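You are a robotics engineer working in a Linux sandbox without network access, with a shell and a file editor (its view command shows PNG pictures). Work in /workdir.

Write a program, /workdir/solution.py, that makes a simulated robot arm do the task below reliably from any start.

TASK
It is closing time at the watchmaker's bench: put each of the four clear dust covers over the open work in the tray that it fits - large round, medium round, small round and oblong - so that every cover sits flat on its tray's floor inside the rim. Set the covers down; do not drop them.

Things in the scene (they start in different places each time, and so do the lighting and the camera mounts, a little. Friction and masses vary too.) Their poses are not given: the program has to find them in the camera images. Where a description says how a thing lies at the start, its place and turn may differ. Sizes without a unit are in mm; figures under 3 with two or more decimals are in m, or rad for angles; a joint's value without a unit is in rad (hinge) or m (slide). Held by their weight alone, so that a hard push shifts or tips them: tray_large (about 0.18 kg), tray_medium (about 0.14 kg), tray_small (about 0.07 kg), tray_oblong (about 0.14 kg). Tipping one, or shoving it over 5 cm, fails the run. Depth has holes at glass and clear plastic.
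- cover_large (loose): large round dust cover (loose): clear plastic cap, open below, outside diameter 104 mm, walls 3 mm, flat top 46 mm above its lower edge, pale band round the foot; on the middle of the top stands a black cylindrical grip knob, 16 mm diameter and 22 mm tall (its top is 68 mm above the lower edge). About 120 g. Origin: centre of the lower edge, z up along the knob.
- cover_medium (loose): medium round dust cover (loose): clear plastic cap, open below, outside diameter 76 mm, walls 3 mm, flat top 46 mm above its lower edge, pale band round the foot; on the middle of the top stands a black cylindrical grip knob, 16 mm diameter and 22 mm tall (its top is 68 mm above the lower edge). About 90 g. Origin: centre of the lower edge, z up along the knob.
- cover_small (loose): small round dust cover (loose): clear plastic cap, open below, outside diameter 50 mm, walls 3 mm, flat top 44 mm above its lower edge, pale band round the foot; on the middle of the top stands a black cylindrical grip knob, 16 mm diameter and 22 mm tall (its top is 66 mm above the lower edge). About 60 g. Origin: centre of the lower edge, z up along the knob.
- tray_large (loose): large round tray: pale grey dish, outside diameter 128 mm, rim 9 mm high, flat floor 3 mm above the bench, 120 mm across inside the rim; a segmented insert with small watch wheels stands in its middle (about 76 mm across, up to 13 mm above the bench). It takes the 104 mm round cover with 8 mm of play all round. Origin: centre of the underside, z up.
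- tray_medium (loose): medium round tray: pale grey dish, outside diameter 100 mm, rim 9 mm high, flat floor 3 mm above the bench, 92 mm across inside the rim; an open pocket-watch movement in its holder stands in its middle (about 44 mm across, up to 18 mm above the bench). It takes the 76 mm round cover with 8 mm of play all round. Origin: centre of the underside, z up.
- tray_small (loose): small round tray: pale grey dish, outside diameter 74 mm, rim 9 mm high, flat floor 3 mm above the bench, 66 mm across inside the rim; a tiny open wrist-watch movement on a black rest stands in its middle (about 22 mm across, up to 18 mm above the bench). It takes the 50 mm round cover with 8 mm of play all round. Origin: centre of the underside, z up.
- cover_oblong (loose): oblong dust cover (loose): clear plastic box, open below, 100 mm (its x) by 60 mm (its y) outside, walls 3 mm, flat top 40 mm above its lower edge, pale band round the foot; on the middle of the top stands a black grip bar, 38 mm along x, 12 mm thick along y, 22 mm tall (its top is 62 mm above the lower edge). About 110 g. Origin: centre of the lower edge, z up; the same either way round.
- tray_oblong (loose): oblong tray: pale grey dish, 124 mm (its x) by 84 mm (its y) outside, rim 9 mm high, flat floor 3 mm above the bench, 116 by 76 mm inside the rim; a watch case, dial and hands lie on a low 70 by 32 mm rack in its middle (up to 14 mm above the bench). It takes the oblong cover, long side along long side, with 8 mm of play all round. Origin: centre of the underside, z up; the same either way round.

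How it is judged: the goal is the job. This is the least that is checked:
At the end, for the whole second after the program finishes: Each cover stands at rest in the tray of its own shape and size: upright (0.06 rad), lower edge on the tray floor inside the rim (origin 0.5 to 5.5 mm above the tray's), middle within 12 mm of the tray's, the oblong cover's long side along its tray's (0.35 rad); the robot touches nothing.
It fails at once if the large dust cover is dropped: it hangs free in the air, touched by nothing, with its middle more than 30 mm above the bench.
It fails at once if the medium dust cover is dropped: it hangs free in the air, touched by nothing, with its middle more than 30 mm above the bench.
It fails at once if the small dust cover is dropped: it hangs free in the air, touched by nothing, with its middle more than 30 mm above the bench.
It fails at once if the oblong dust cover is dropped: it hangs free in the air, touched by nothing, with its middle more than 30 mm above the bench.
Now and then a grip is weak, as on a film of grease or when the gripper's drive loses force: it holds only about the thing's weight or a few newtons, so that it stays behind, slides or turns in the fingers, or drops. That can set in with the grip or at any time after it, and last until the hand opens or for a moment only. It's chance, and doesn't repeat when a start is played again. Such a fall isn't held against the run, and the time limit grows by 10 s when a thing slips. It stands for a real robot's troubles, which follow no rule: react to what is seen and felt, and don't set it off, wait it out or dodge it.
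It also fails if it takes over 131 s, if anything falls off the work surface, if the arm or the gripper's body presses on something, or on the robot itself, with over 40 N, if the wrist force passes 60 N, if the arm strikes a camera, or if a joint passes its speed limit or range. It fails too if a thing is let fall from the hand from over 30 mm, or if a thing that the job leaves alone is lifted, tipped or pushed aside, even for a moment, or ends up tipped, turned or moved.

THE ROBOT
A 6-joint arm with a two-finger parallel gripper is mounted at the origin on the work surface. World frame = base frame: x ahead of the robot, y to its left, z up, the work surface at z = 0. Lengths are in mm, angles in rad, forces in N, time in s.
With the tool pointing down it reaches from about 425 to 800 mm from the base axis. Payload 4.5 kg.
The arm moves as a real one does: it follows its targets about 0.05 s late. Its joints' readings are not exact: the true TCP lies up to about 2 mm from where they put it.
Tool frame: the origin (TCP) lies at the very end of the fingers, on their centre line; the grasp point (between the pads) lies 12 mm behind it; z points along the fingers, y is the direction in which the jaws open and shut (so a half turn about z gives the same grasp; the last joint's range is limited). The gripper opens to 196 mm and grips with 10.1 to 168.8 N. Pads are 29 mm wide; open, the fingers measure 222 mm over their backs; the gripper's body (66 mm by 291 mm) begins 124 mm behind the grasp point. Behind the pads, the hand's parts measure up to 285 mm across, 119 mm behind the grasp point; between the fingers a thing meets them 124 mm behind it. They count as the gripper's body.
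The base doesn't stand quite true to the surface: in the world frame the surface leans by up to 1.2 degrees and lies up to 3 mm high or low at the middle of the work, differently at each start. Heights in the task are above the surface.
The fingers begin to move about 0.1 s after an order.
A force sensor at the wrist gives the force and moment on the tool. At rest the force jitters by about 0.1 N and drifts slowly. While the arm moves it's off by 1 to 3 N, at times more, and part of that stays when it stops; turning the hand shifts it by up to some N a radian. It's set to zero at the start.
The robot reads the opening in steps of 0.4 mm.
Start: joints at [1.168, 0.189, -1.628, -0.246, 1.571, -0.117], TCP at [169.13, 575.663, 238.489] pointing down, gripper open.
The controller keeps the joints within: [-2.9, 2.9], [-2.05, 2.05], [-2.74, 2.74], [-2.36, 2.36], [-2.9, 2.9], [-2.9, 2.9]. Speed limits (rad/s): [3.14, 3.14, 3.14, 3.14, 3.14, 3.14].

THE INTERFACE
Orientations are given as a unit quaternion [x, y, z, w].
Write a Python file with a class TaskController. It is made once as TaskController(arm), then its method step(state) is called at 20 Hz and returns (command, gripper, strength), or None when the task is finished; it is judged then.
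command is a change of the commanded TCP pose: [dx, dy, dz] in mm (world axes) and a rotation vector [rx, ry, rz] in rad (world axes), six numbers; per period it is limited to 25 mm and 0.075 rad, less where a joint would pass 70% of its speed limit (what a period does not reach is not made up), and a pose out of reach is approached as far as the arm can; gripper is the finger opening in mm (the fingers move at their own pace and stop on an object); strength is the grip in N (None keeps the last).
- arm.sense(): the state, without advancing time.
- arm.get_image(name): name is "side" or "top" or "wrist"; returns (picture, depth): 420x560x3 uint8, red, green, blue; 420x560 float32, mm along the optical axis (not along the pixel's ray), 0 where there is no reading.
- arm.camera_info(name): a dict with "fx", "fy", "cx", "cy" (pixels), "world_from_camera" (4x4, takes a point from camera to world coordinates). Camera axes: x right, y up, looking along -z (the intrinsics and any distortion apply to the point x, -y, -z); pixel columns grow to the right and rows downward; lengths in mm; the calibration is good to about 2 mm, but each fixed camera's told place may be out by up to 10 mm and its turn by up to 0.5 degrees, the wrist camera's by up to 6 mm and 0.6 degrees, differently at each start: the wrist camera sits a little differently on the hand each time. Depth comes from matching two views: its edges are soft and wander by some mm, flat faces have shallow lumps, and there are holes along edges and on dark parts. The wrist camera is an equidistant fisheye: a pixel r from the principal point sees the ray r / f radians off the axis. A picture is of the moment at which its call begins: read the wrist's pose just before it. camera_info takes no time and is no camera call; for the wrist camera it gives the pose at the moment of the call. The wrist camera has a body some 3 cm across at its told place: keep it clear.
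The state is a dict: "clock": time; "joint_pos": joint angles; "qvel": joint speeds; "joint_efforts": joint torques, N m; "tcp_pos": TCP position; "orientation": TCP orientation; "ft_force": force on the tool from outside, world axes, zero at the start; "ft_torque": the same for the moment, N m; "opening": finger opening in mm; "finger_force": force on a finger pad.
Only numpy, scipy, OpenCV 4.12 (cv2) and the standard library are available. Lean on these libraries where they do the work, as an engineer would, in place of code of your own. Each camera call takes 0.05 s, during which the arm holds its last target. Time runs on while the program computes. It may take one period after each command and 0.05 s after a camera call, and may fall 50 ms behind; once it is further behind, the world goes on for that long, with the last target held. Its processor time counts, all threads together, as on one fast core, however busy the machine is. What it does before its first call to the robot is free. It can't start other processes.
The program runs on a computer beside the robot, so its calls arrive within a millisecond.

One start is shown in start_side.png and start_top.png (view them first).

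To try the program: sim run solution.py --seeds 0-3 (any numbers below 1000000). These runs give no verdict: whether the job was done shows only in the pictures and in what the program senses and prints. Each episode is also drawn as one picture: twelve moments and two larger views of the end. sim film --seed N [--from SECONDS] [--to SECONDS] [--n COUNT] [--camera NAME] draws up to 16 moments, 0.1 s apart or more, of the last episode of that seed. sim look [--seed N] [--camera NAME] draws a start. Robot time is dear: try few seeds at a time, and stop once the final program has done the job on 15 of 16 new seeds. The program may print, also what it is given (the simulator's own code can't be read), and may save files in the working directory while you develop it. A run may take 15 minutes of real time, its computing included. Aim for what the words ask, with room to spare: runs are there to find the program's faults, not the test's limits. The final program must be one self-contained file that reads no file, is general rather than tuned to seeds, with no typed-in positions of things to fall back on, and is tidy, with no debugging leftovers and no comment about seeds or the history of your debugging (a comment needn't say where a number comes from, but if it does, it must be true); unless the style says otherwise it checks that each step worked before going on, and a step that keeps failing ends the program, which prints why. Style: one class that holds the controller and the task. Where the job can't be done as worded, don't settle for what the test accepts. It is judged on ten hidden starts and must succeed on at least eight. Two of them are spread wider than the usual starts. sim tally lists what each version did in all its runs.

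View /workdir/start_side.png

View /workdir/start_top.png

```bash
cd /workdir; ls -la; sim --help; sim run --help; sim look --help; sim film --help; python3 -V; nproc
```

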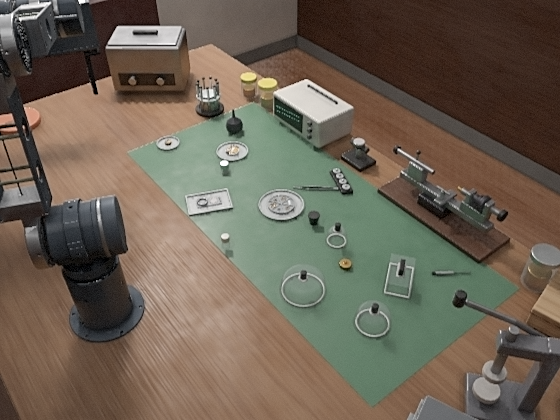

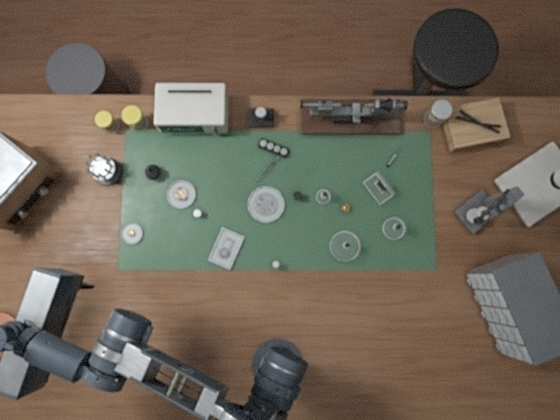

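```text
total 728
drwxr-xr-x  3 agent agent   4096 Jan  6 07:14 .
drwxr-xr-x 23 root  root    4096 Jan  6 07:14 ..
drwxr-xr-x  2 agent agent   4096 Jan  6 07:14 pics
-rw-r--r--  1 agent agent 368768 Jan  1  1970 start_side.png
-rw-r--r--  1 agent agent 358522 Jan  1  1970 start_top.png
usage: sim [-h] {run,look,film,tally} ...

positional arguments:
  {run,look,film,tally}

options:
  -h, --help            show this help message and exit
usage: sim run [-h] [--seeds SEEDS] [--film] program

positional arguments:
  program

options:
  -h, --help     show this help message and exit
  --seeds SEEDS
  --film
usage: sim look [-h] [--seed SEED] [--camera CAMERA]

options:
  -h, --help       show this help message and exit
  --seed SEED
  --camera CAMERA
usage: sim film [-h] [--seed SEED] [--from START] [--to STOP] [--n N]
                [--camera CAMERA]

options:
  -h, --help       show this help message and exit
  --seed SEED
  --from START
  --to STOP
  --n N
  --camera CAMERA
Python 3.13.15
4
```

```bash
cd /workdir; for s in 1 2 3 4 5 6; do sim look --seed $s --camera top; done; sim look --seed 1 --camera wrist; sim look --seed 1; ls pics; python3 -c "import cv2,scipy;print(cv2.__version__,scipy.__version__)"; pip list 2>/dev/null
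```

```text
picture: /workdir/pics/look_1.png
picture: /workdir/pics/look_2.png
picture: /workdir/pics/look_3.png
picture: /workdir/pics/look_4.png
picture: /workdir/pics/look_5.png
picture: /workdir/pics/look_6.png
picture: /workdir/pics/look_7.png
picture: /workdir/pics/look_8.png
look_1.png
look_2.png
look_3.png
look_4.png
look_5.png
look_6.png
look_7.png
look_8.png
4.12.0 1.16.1
```

```bash
cd /workdir; python3 -c "
import cv2,numpy as np
im=[cv2.imread(f'pics/look_{i}.png') for i in range(1,9)]
print([i.shape for i in im])
im=[cv2.resize(i,(560,420)) for i in im]
cv2.imwrite('m.png',np.vstack([np.hstack(im[i:i+3]) for i in (0,3)]+[np.hstack(im[6:]+[im[0]*0])]))"
```

View /workdir/m.png

```text
[(420, 560, 3), (420, 560, 3), (420, 560, 3), (420, 560, 3), (420, 560, 3), (420, 560, 3), (420, 560, 3), (420, 560, 3)]
```

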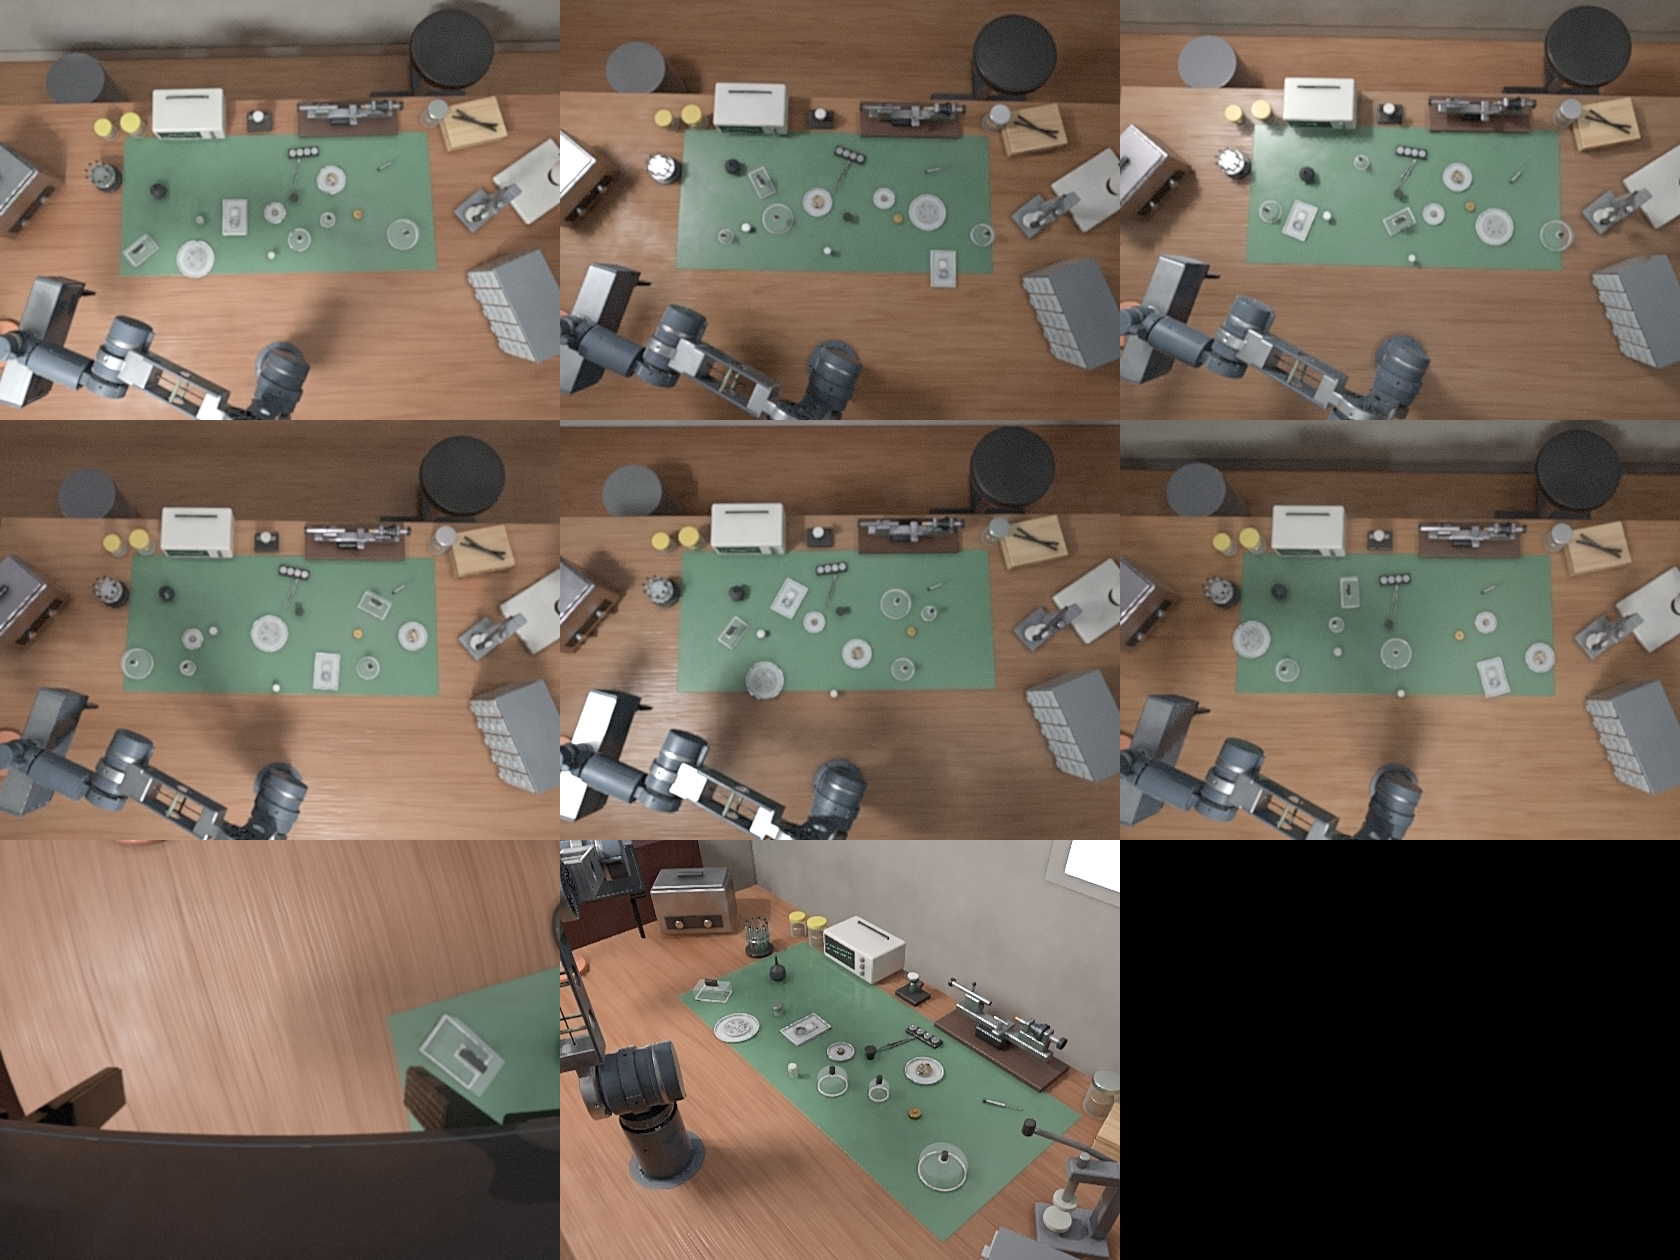

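```bash
cd /workdir; mkdir -p data; cat > probe.py <<'E'
import numpy as np, pickle, time
from scipy.spatial.transform import Rotation as R
class TaskController:
    def __init__(s,arm):
        s.arm=arm; s.g=s.run(); s.log=[]; s.tr=[]
    def snap(s,n):
        st=s.arm.sense(); ci=s.arm.camera_info(n); im,d=s.arm.get_image(n)
        s.log.append((n,st,ci,im,d))
    def move(s,p,r,op):
        while True:
            dp=np.array(p)-s.p; dr=(r*s.r.inv()).as_rotvec()
            n=max(np.linalg.norm(dp)/15,np.linalg.norm(dr)/.05,1)
            s.p=s.p+dp/n; s.r=R.from_rotvec(dr/n)*s.r
            yield np.r_[dp/n,dr/n],op,40
            if n==1:break
        for i in range(8): yield np.zeros(6),op,40
        print(p,s.st['tcp_pos'],s.st['joint_pos'],s.st['ft_force'],s.st['clock'])
    def run(s):
        st=s.st; print(st); s.p=np.array(st['tcp_pos']); s.r=R.from_quat(st['orientation']); print(s.r.as_matrix())
        for n in('top','side','wrist'): s.snap(n); print(s.log[-1][2])
        r0=s.r; a0=np.arctan2(s.p[1],s.p[0])
        for a in (0.8,0.4,0,-0.4,-0.8):
            yield from s.move([560*np.cos(a),560*np.sin(a),200],R.from_rotvec([0,0,a-a0])*r0,60)
            s.snap('wrist')
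        pickle.dump((s.log,s.tr),open(f'data/p{int(time.time())}.pkl','wb'))
    def step(s,st):
        s.st=st; s.tr.append(st)
        return next(s.g,None)
E
sim run probe.py --seeds 5; ls data
```

```text
seed 5: ran (7.65 s)
  peaks (forces smoothed over 0.04 s; joint_speed as a share of its limit): {'wrist_N': 8.27, 'joint_speed': 0.18}
  printed:
    {'clock': 0.0, 'joint_pos': array([ 1.1680032 ,  0.18887912, -1.6287698 , -0.24562655,  1.57080416,
           -0.11700235]), 'qvel': array([ 0.0008869 ,  0.00280907, -0.00139472, -0.00230507,  0.00116437,
           -0.00041434]), 'joint_efforts': array([-1.33938597e-01, -4.35160075e+01,  2.90831334e+01, -8.15287125e+00,
           -7.01301602e-02,  1.74589339e-02]), 'tcp_pos': array([168.96098969, 575.27433515, 237.95339999]), 'orientation': array([ 8.00598455e-01,  5.99200916e-01, -5.32270098e-04,  3.04131983e-04]), 'ft_force': array([0., 0., 0.]), 'ft_torque': array([-0.0139433 , -0.00490401, -0.00118956]), 'finger_force': 0.0, 'opening': 196.63}
    [[ 2.81915958e-01  9.59438979e-01 -4.87796912e-04]
     [ 9.59438331e-01 -2.81916340e-01 -1.12484865e-03]
     [-1.21674156e-03 -1.50898269e-04 -9.99999248e-01]]
    {'fx': 449.0980607083231, 'fy': 449.0980607083231, 'cx': 283.57380236747593, 'cy': 213.87704979710387, 'world_from_camera': array([[-1.88004833e-02,  9.90095866e-01, -1.39128422e-01,
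             2.90074630e+02],
           [-9.99810369e-01, -1.93238211e-02, -2.41156520e-03,
            -2.93630149e+01],
           [-5.07617347e-03,  1.39056700e-01,  9.90271411e-01,
             1.55471592e+03],
           [ 0.00000000e+00,  0.00000000e+00,  0.00000000e+00,
             1.00000000e+00]])}
    {'fx': 550.0914857132695, 'fy': 550.0914857132695, 'cx': 281.6819071616014, 'cy': 208.97603473389154, 'world_from_camera': array([[ 7.55351765e-01,  4.41228347e-01, -4.84521679e-01,
            -1.98368739e+02],
           [-6.54481938e-01,  4.70559592e-01, -5.91799850e-01,
            -8.79316797e+02],
           [-3.31225462e-02,  7.64127749e-01,  6.44214002e-01,
             9.96928922e+02],
           [ 0.00000000e+00,  0.00000000e+00,  0.00000000e+00,
             1.00000000e+00]])}
    {'fx': 383.24242717269686, 'fy': 383.24242717269686, 'cx': 285.0967712448202, 'cy': 207.90959344291755, 'world_from_camera': array([[ 9.59617524e-01,  2.74421343e-01,  6.18638371e-02,
             2.02724251e+02],
           [-2.81307322e-01,  9.36616300e-01,  2.08844674e-01,
             6.46703448e+02],
           [-6.31242182e-04, -2.17813760e-01,  9.75990147e-01,
             4.83675103e+02],
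           [ 0.00000000e+00,  0.00000000e+00,  0.00000000e+00,
             1.00000000e+00]])}
    [np.float64(390.1557572344126), np.float64(401.71941090373275), 200] [390.26430014 401.94835868 200.82448644] [ 0.67486343  0.11728813 -1.84128753 -0.38806575  1.57062212 -0.12475083] [ 0.53536619 -0.44311326 -0.01318283] 1.5
    [np.float64(515.7941566416157), np.float64(218.0742716928443), 200] [515.8503046  218.51846645 200.33745866] [ 0.27529592  0.11799899 -1.84181533 -0.38886     1.57081406 -0.12508578] [ 1.48559442e+00 -3.95870112e-01 -2.47571802e-04] 2.7
    [np.float64(560.0), np.float64(0.0), 200] [5.60212561e+02 5.13936395e-01 2.00637587e+02] [-0.12452382  0.11742539 -1.8417275  -0.38857645  1.5708896  -0.12460909] [ 1.85307302 -0.91996931 -0.21936781] 3.9
    [np.float64(515.7941566416157), np.float64(-218.0742716928443), 200] [ 515.98029461 -217.52269665  200.47657796] [-0.52448767  0.117121   -1.84237791 -0.38858897  1.5709343  -0.12454571] [ 2.46420993 -0.96520198 -0.21001266] 5.1
    [np.float64(390.1557572344126), np.float64(-401.71941090373275), 200] [ 390.43782899 -401.20980481  200.56023055] [-0.9245734   0.11661728 -1.84278451 -0.38864231  1.57096284 -0.1246621 ] [ 2.61541762 -2.07194703  0.06280356] 6.3
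seed 5 drawn, picture: /workdir/pics/film_1_5.png
1 run
p1799219716.pkl
```

```bash
cd /workdir; cat > v.py <<'E'
import pickle,sys,cv2,numpy as np,glob
log,tr=pickle.load(open(sorted(glob.glob('data/p*.pkl'))[-1],'rb'))
out=[];dd=[]
for n,st,ci,im,d in log:
    v,u=np.mgrid[:420,:560]; x=(u-ci['cx'])/ci['fx']; y=(v-ci['cy'])/ci['fy']
    if n=='wrist':
        r=np.hypot(x,y); k=np.tan(r)/r; x=x*k;y=y*k
    P=np.stack([x*d,-y*d,-d],-1)@ci['world_from_camera'][:3,:3].T+ci['world_from_camera'][:3,3]
    z=cv2.applyColorMap(np.clip((P[...,2]+20)*3,0,255).astype('u1'),cv2.COLORMAP_TURBO); z[d==0]=0
    out.append(np.vstack([im[...,::-1],z]))
cv2.imwrite('m.png',np.vstack([np.hstack(out[:2]+out[3:4]),np.hstack(out[4:7])]))
E
python3 v.py
```

View /workdir/m.png

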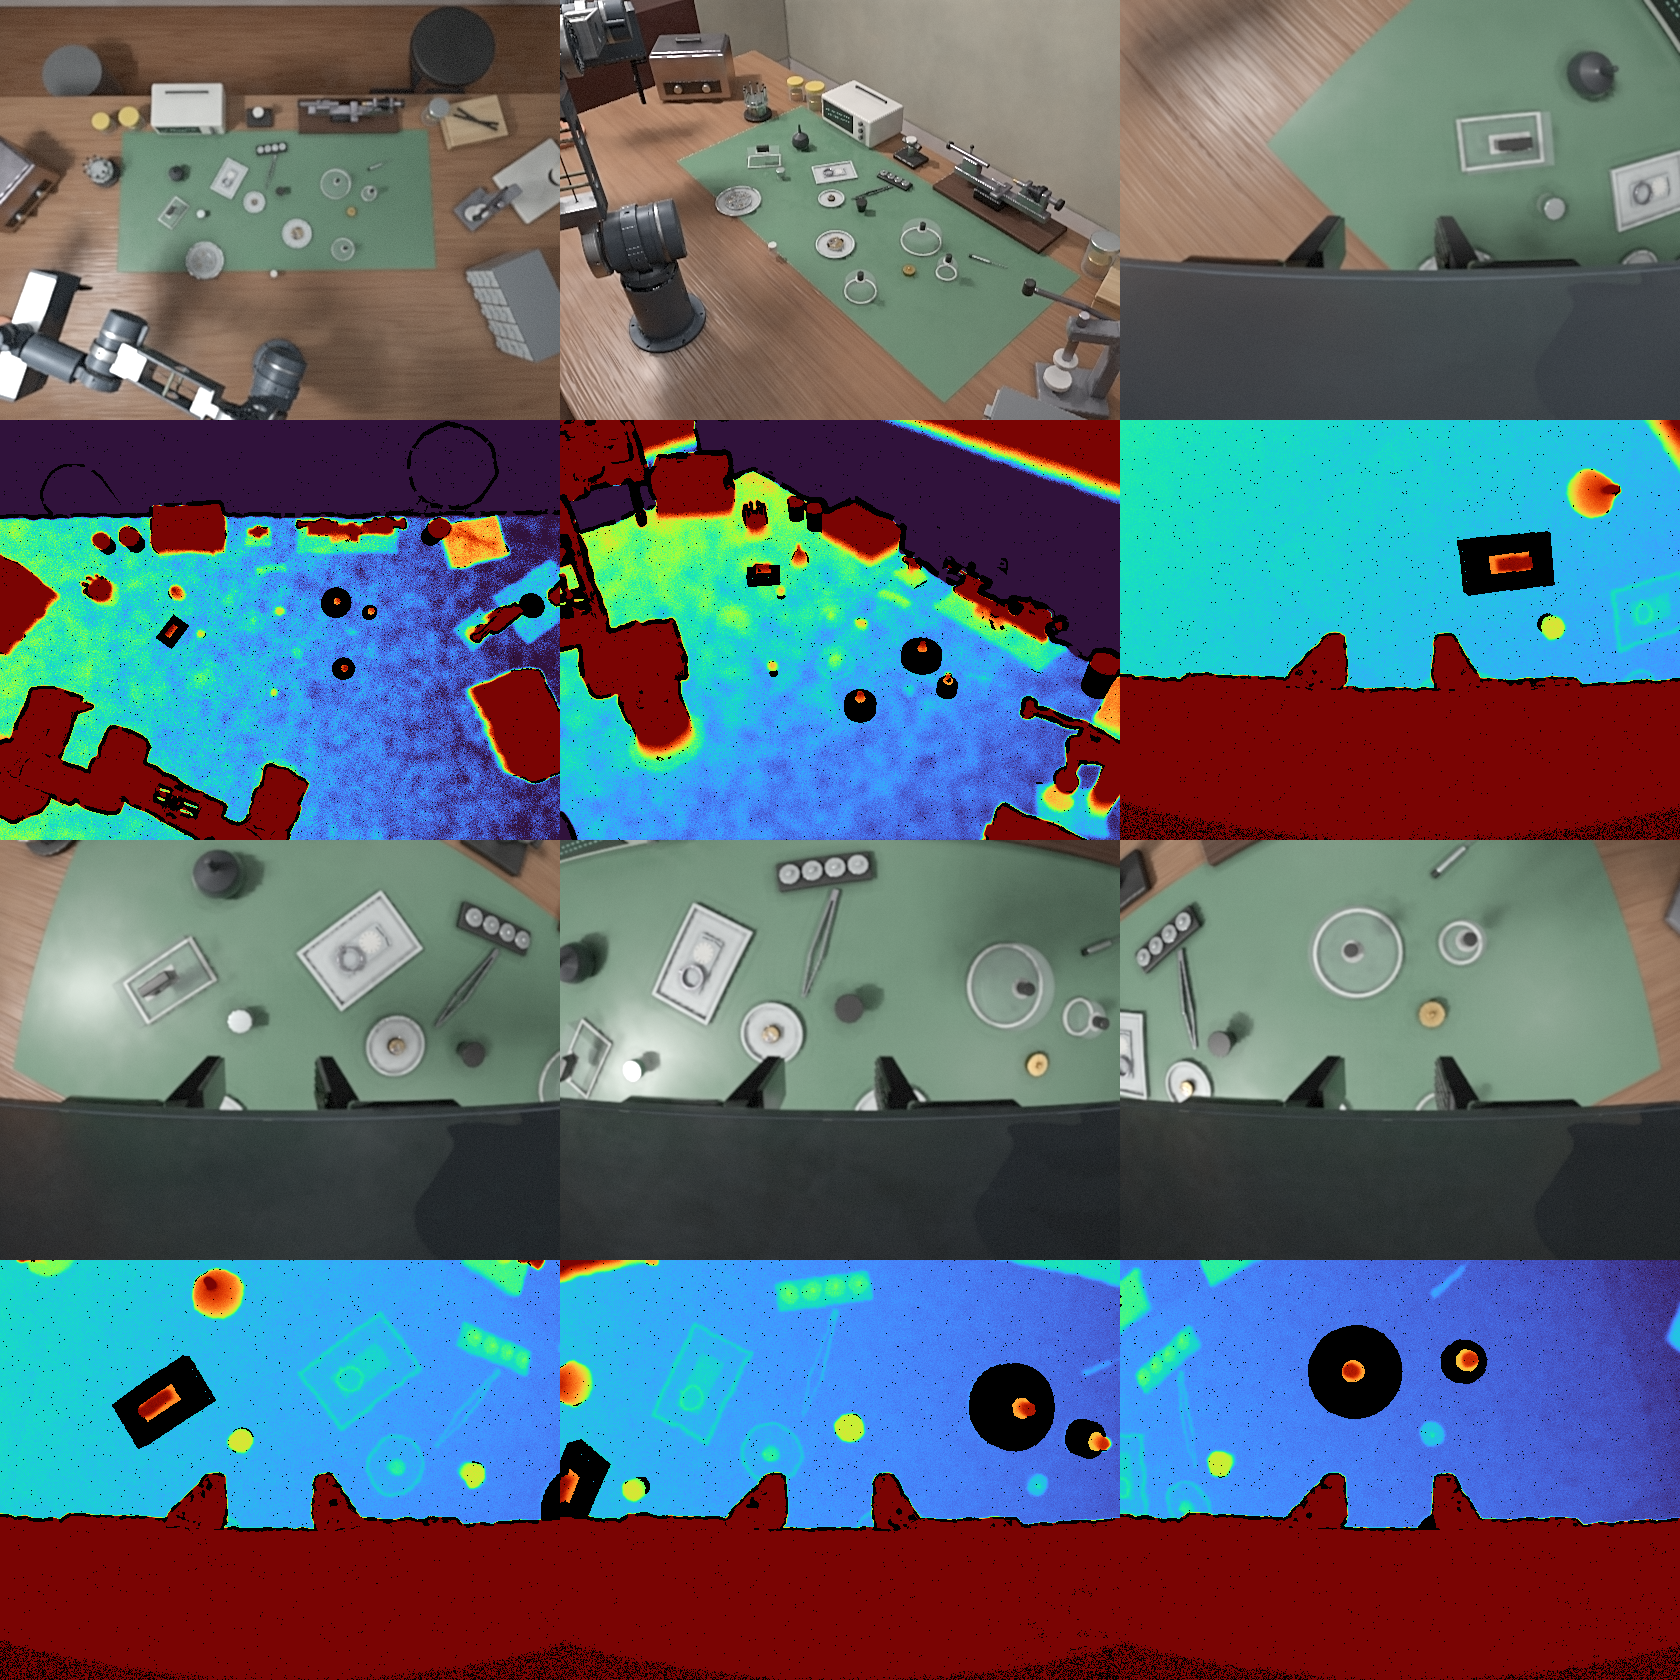

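```bash
cd /workdir; cat > v2.py <<'E'
import pickle,sys,cv2,numpy as np,glob
log,tr=pickle.load(open(sorted(glob.glob('data/p*.pkl'))[-1],'rb'))
def cloud(n,ci,d):
    v,u=np.mgrid[:420,:560]; x=(u-ci['cx'])/ci['fx']; y=(v-ci['cy'])/ci['fy']
    if n=='wrist':
        r=np.hypot(x,y); k=np.tan(r)/r; x=x*k;y=y*k
    return np.stack([x*d,-y*d,-d],-1)@ci['world_from_camera'][:3,:3].T+ci['world_from_camera'][:3,3]
H=[]
for n,st,ci,im,d in log:
    P=cloud(n,ci,d); m=(d>0)&(abs(P[...,2])<25)
    A=np.concatenate([P[...,:2],np.ones((420,560,1))],-1)
    for t in (8,4,3,2,2):
        c=np.linalg.lstsq(A[m],P[m][:,2],rcond=None)[0]; h=P[...,2]-A@c; m=(d>0)&(abs(h)<t*(1 if n=='wrist' else 2.5))
    print(n,c,h[m].std()); h[d==0]=-99;H.append(h)
    if n=='top':
        for x in range(1100,100,-50):
            print(x,' '.join('%3d'%max([0,*h[(abs(P[...,0]-x)<25)&(abs(P[...,1]-y)<25)]]) for y in range(900,-901,-50)))
def crop(i,u,v):
    a=log[i][3][max(v-65,0):,u-70:u+70,::-1][:130]; h=H[i][max(v-65,0):,u-70:u+70][:130]
    z=cv2.applyColorMap(np.clip((h+3)*15,0,255).astype('u1'),cv2.COLORMAP_TURBO)
    z2=cv2.applyColorMap(np.clip((h-40)*7,0,255).astype('u1'),cv2.COLORMAP_TURBO)
    return cv2.resize(np.vstack([a,z,z2]),None,fx=3,fy=3,interpolation=cv2.INTER_CUBIC)
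cv2.imwrite('m.png',np.hstack([crop(4,360,110),crop(4,395,200),crop(4,165,140),crop(6,235,110),crop(6,350,105)]))
h=cv2.applyColorMap(np.clip((H[5]+3)*40,0,255).astype('u1'),cv2.COLORMAP_TURBO);cv2.imwrite('m2.png',h)
E
python3 v2.py
```

View /workdir/m.png

View /workdir/m2.png

```text
top [-1.40543142e-04  1.76850805e-02 -1.59497435e+00] 2.629499897735906
1100   0   0   0   0   0   0   0   0   0   0   0   0   0   0   0   0   0   0   0   0   0   0   0   0   0   0   0   0   0   0   0   0   0   0   0   0   0
1050   0   0   0   0   0   0   0   0   0   0   0   0   0   0   0   0   0   0   0   0   0   0   0   0   0   0   0   0   0   0   0   0   0   0   0   0   0
1000   0   0   0   0   0   0   0   0   0   7  29  21   0   0   0   0   0   0   0   0   0   0   0   0   0   0   0   0   0   0   0   0   0   0   0   0   0
950   9   2   3   1   9   6   7   5   7  34 108 109 115 108 113  11   7   5   4   5  13  21  14   6   3   7  23  14   3   3   8   6   8   4  21   3   2
900  11   7  10   8   8  23  35  42  68  23 116 115 118 117 115  83  42  65  34  23 101 121 100  80  78 121 120 109  23  99  95  61  60  62  62  11   9
850   8   9   7  10   5  58  79  79  98  96 110 115 115 113 113  89  69  82  35   9 126 142 129 115 120 146 144 139  13 110 109  75  73  67  63  11   3
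800  38  10   8   8   8  10  78  78  92  93 112 111 112 114 113  83  18  10   7   8  20  28  27  93  91  28  26  15   8  98 101  71  74  69  65  30   7
750 148 183  10  12  11  29  29   6  12  10  10  12  12  11  12  14   9  25  24  20  14  14  11   8   6   9  11   6  10  10  59  64  59  61  58  16  13
700   0 192 192 169  23  71  85  87  19  14  12  39  12   8   6  10  12  20  12   9  10  10  12   9   7  11  11   8   9   6   7   6  12   7  10  23  29
650   0 199 195 197  11  74  90  98  10  12  14  69  41  10  12  18  11   9  11  12  12   7   1   9  14  12   9  12  16   6   9  12  11  22  24  27  28
600   0 195 196 179  10   6  21  15  11   9   9  11  11   8  11  14  15  12  37  29  11  11  68   6  65  63  10  11  16  11  11   6  17  38  56 244 210
550   0 192 189   8  15   8  11   6   9  13  11  66   4  16  13  12  22  18  27  10  11  14  11  10  52  66  11   8   9   7  10  26 227 219  34 241 206
500 131 170  12   8  10  12  10  11  11  10   7  67  10  31  10   9  12   9  13  11  14  11  10  17  11  10   5   9  10  13 246 250 241 212  20  27  28
450 100  11   8   7   7  11  15   8   9  11   5   7  10   8   7  10  11  13  10  22  22   9   9  11  17  13  11  10  14  12 282  60  55   9   8  20  24
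400  12  10   8   7  11  15  10   6  10  11  11   7   9  15  11  10  15  10   9  10  11   8  71  72  12  11  10   9  13   9  15  11  12   9  10  23  17
350  11  16  27  43  98 246  10   7  12  11  15   6  16  16  14  12  12  14  10  11   9  10  50  56  13  10   9   8  17  10  12  11 199 208 202 160  84
300  10  40   0   0  36 212 482 500 500  11  11  10   8  11   9  12  11  13  37  12  14   7   7  10  11  13  10  15  11   8   8 206 208 208 205 188  40
250  12  36   0   0  11  45 498 499 498   8  10 579   9   7  11   6  11   9   7  12  13   7  14   8  10  11  10  10  10   7   8 206 206 209 208 207   0
200  40 104 179 266 348 432 577 613 565 265 539 596 596 566   7   9  12   8   9  11   8   9  11  10  11   9   9  11   8   8  10 106 207 209 211 207   0
150  43   0   0   0  85 486 540 614 586 585 588 602 604 609  10   9   6  11  13   9   9   8  12   9  13   9   7   8  12   9  10  13 206 209 206 205   0
side [0.00307886 0.02219372 1.12341092] 2.402711560962559
wrist [-9.46009139e-06  1.59507744e-02 -4.14395292e+00] 0.8600542875872376
wrist [ 4.65450981e-04  1.48656241e-02 -3.52529845e+00] 0.8511993811416754
wrist [-1.07756375e-03  1.59316370e-02 -3.20600162e+00] 0.8694188292741912
wrist [-1.00710308e-03  1.70011399e-02 -3.43254687e+00] 0.8533894107028775
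wrist [-1.48961408e-03  1.78986561e-02 -3.09820856e+00] 0.8571425080807467
wrist [ 3.77551856e-06  1.85712257e-02 -3.69841949e+00] 0.8537688520716837
```

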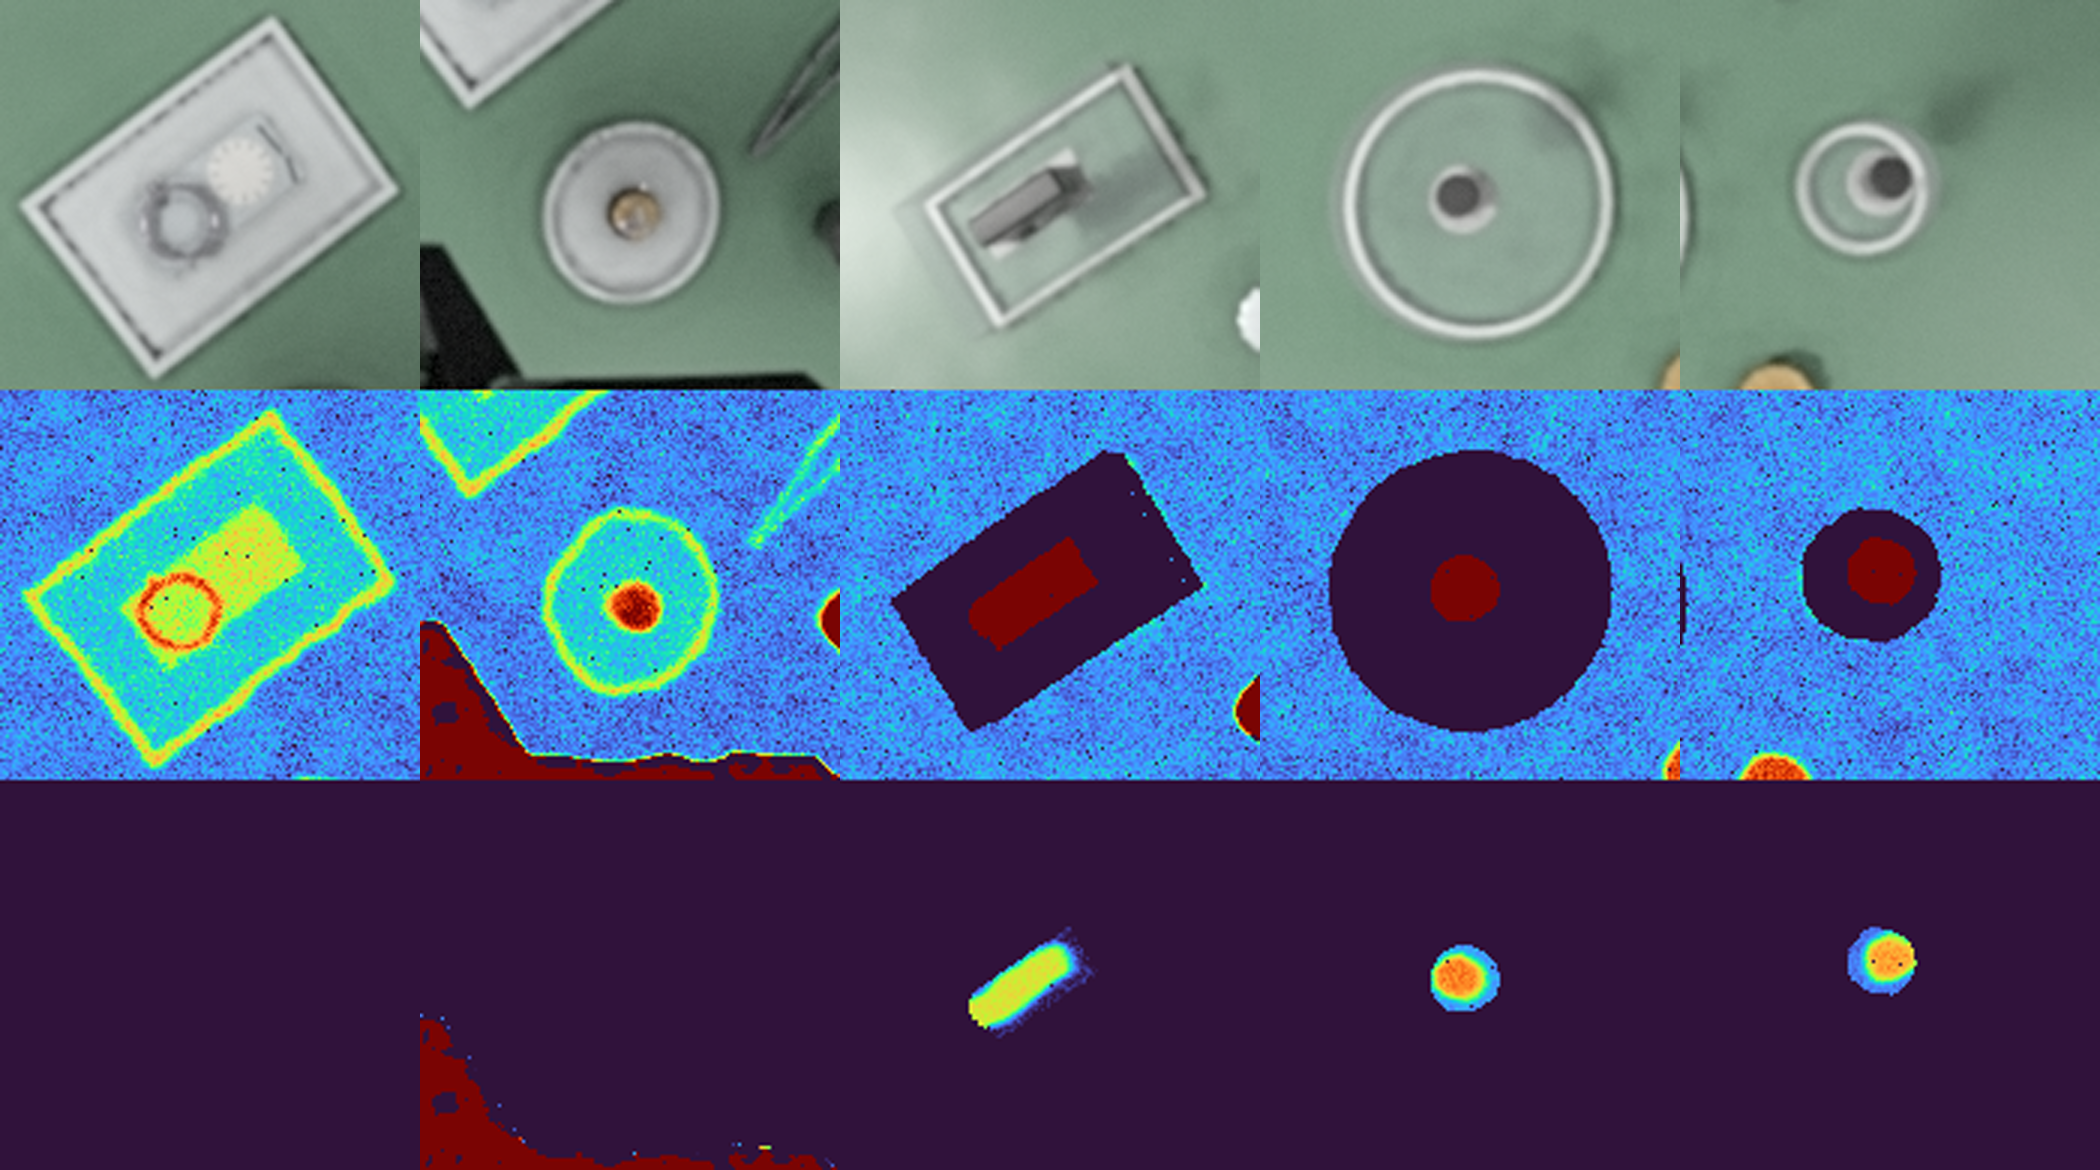

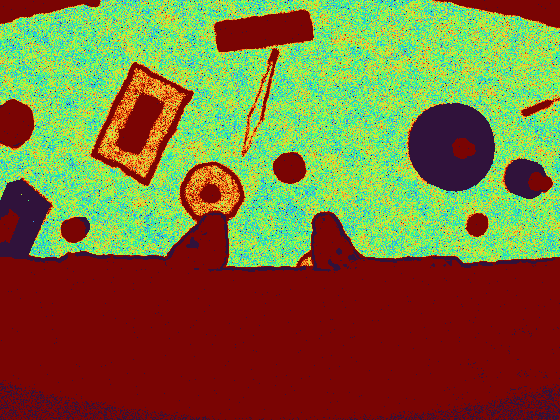

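```bash
cd /workdir; cat > v3.py <<'E'
exec(open('v2.py').read().split('H=[]')[0])
from scipy.spatial.transform import Rotation as R
def plot(A,i,j,c,lo,s=1.2,n=700):
    im=np.zeros((n,n,3),'u1')
    for g in range(-1000,1000,50):
        cv2.line(im,(int((g-lo[0])*s),0),(int((g-lo[0])*s),n),(60,60,60)); cv2.putText(im,str(g),(int((g-lo[0])*s),12),0,.35,(255,255,255))
        cv2.line(im,(0,n-int((g-lo[1])*s)),(n,n-int((g-lo[1])*s)),(60,60,60)); cv2.putText(im,str(g),(0,n-int((g-lo[1])*s)),0,.35,(255,255,255))
    col=cv2.applyColorMap(np.clip(c,0,255).astype('u1')[:,None],cv2.COLORMAP_TURBO)[:,0]
    for k in np.argsort(c): cv2.circle(im,(int((A[k,i]-lo[0])*s),n-int((A[k,j]-lo[1])*s)),1,col[k].tolist(),-1)
    return im
P=np.vstack([cloud(n,ci,d)[d>0] for n,st,ci,im,d in log[:2]])
st=log[0][1]; T=R.from_quat(st['orientation']).inv().apply(P-st['tcp_pos']); T[:,2]*=-1
T=T[(abs(T[:,:2])<250).all(1)&(T[:,2]>-10)]
Q=P[(P[:,1]<-450)&(P[:,2]>-20)&(P[:,0]>200)]
cv2.imwrite('m.png',np.vstack([np.hstack([plot(T,0,2,T[:,1]/2+128,(-280,-30)),plot(T,1,2,T[:,0]/2+128,(-280,-30))]),np.hstack([plot(Q,0,1,Q[:,2]*.85,(200,-950)),plot(Q,1,2,(Q[:,0]-200)/2,(-950,-30))])]))
E
python3 v3.py; sim look --seed 3 --camera side
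```

View /workdir/m.png

View /workdir/pics/film_1_5.png

```text
picture: /workdir/pics/look_9.png
```

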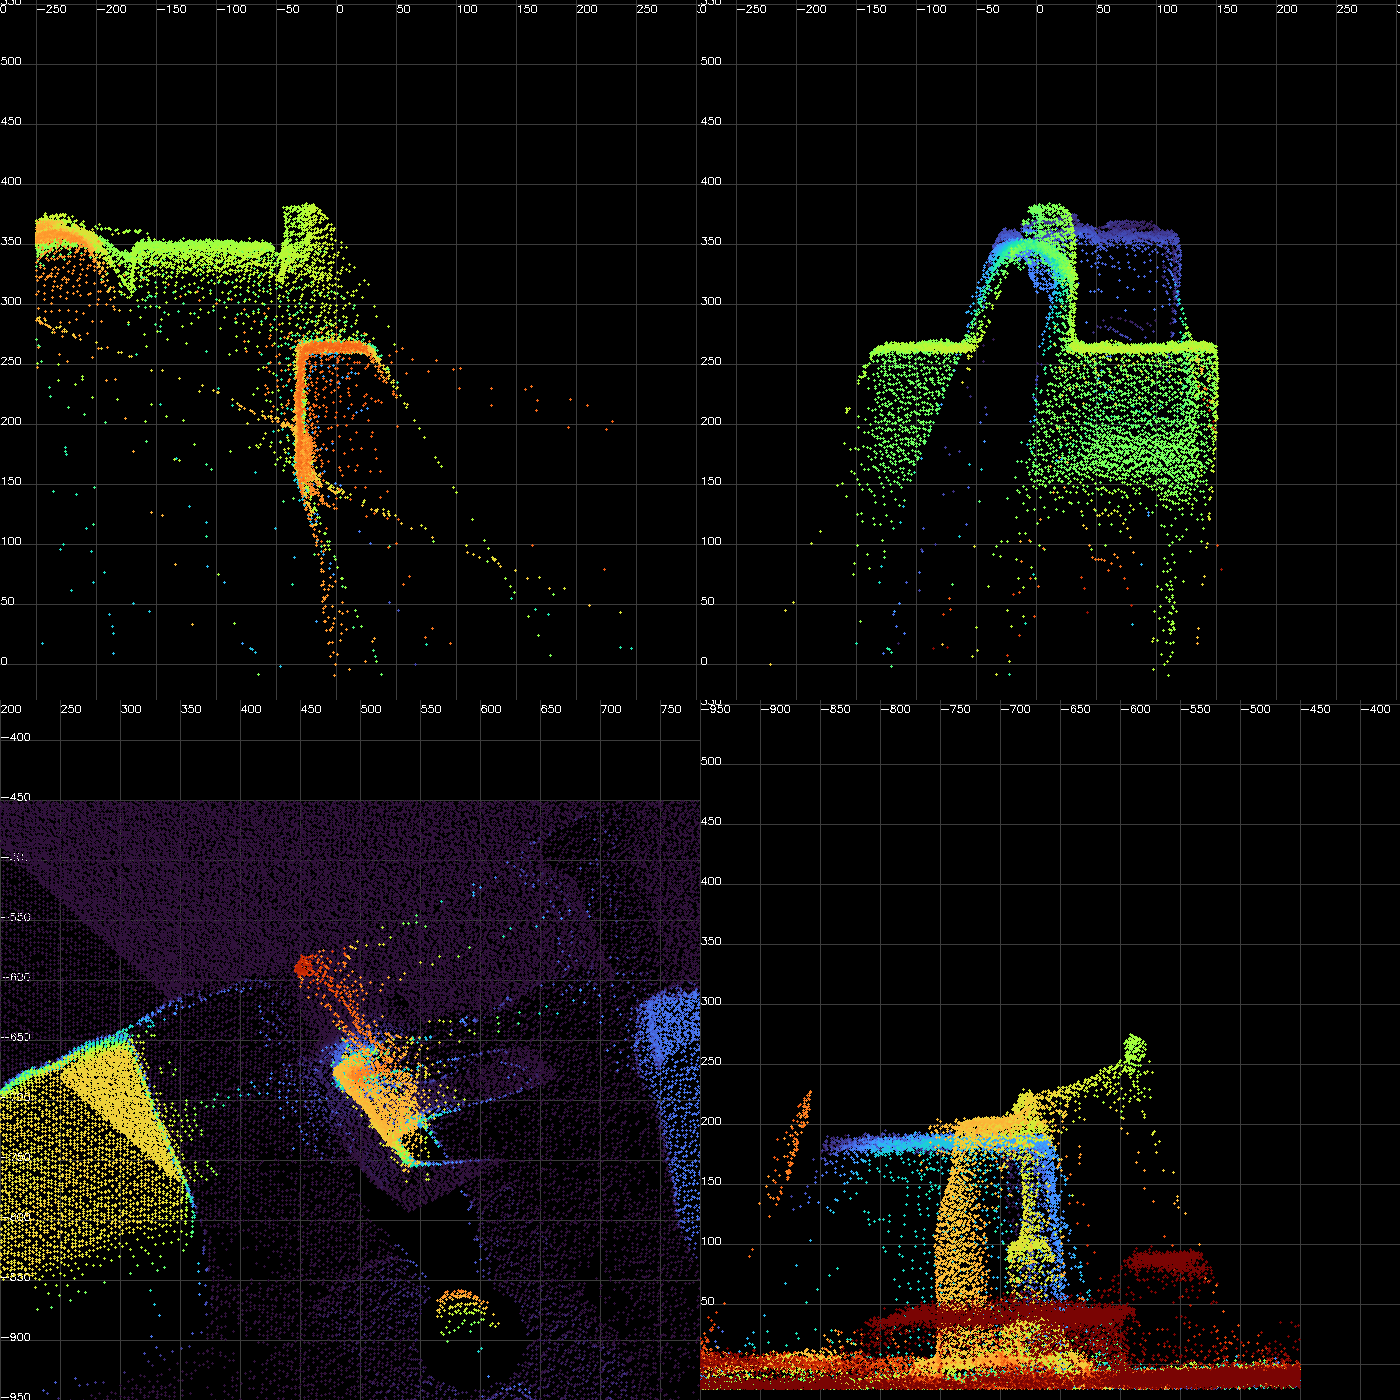

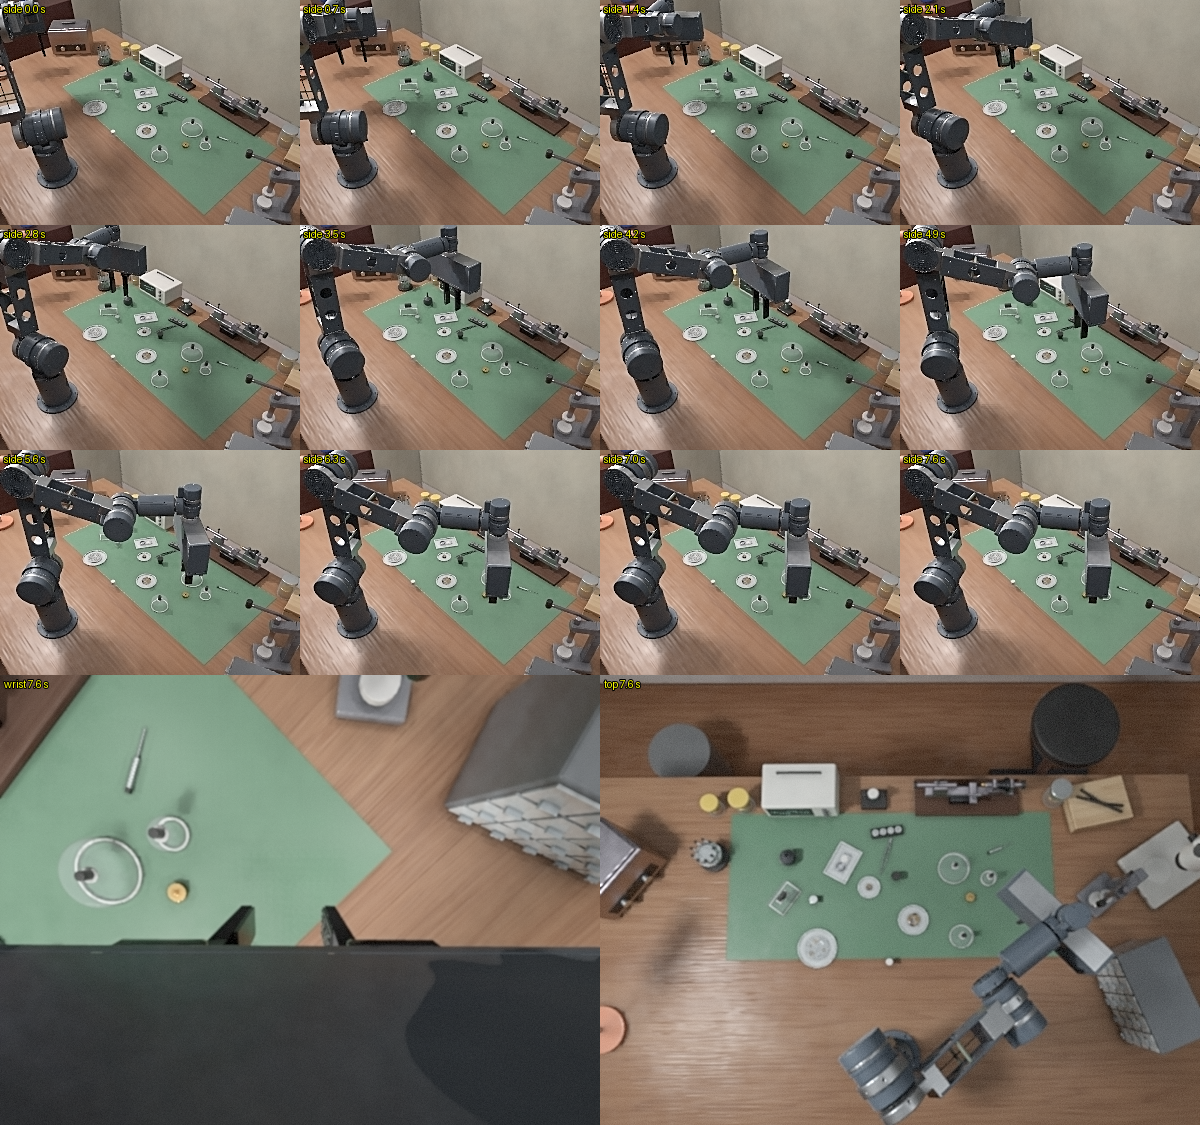

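```bash
cd /workdir; time (for s in $(seq 10 41); do sim look --seed $s --camera top; done > looks.txt); python3 -c "
import cv2,numpy as np
f=[l.split()[-1] for l in open('looks.txt')]
im=[cv2.imread(x)[110:310,70:520].copy() for x in f]
for k,i in enumerate(im): cv2.putText(i,str(k+10),(5,190),0,.6,(255,255,255),2)
cv2.imwrite('m.png',np.vstack([np.hstack(im[i:i+4]) for i in range(0,32,4)]))"
```

View /workdir/m.png

```text

real	1m7.530s
user	0m0.862s
sys	0m0.255s
```

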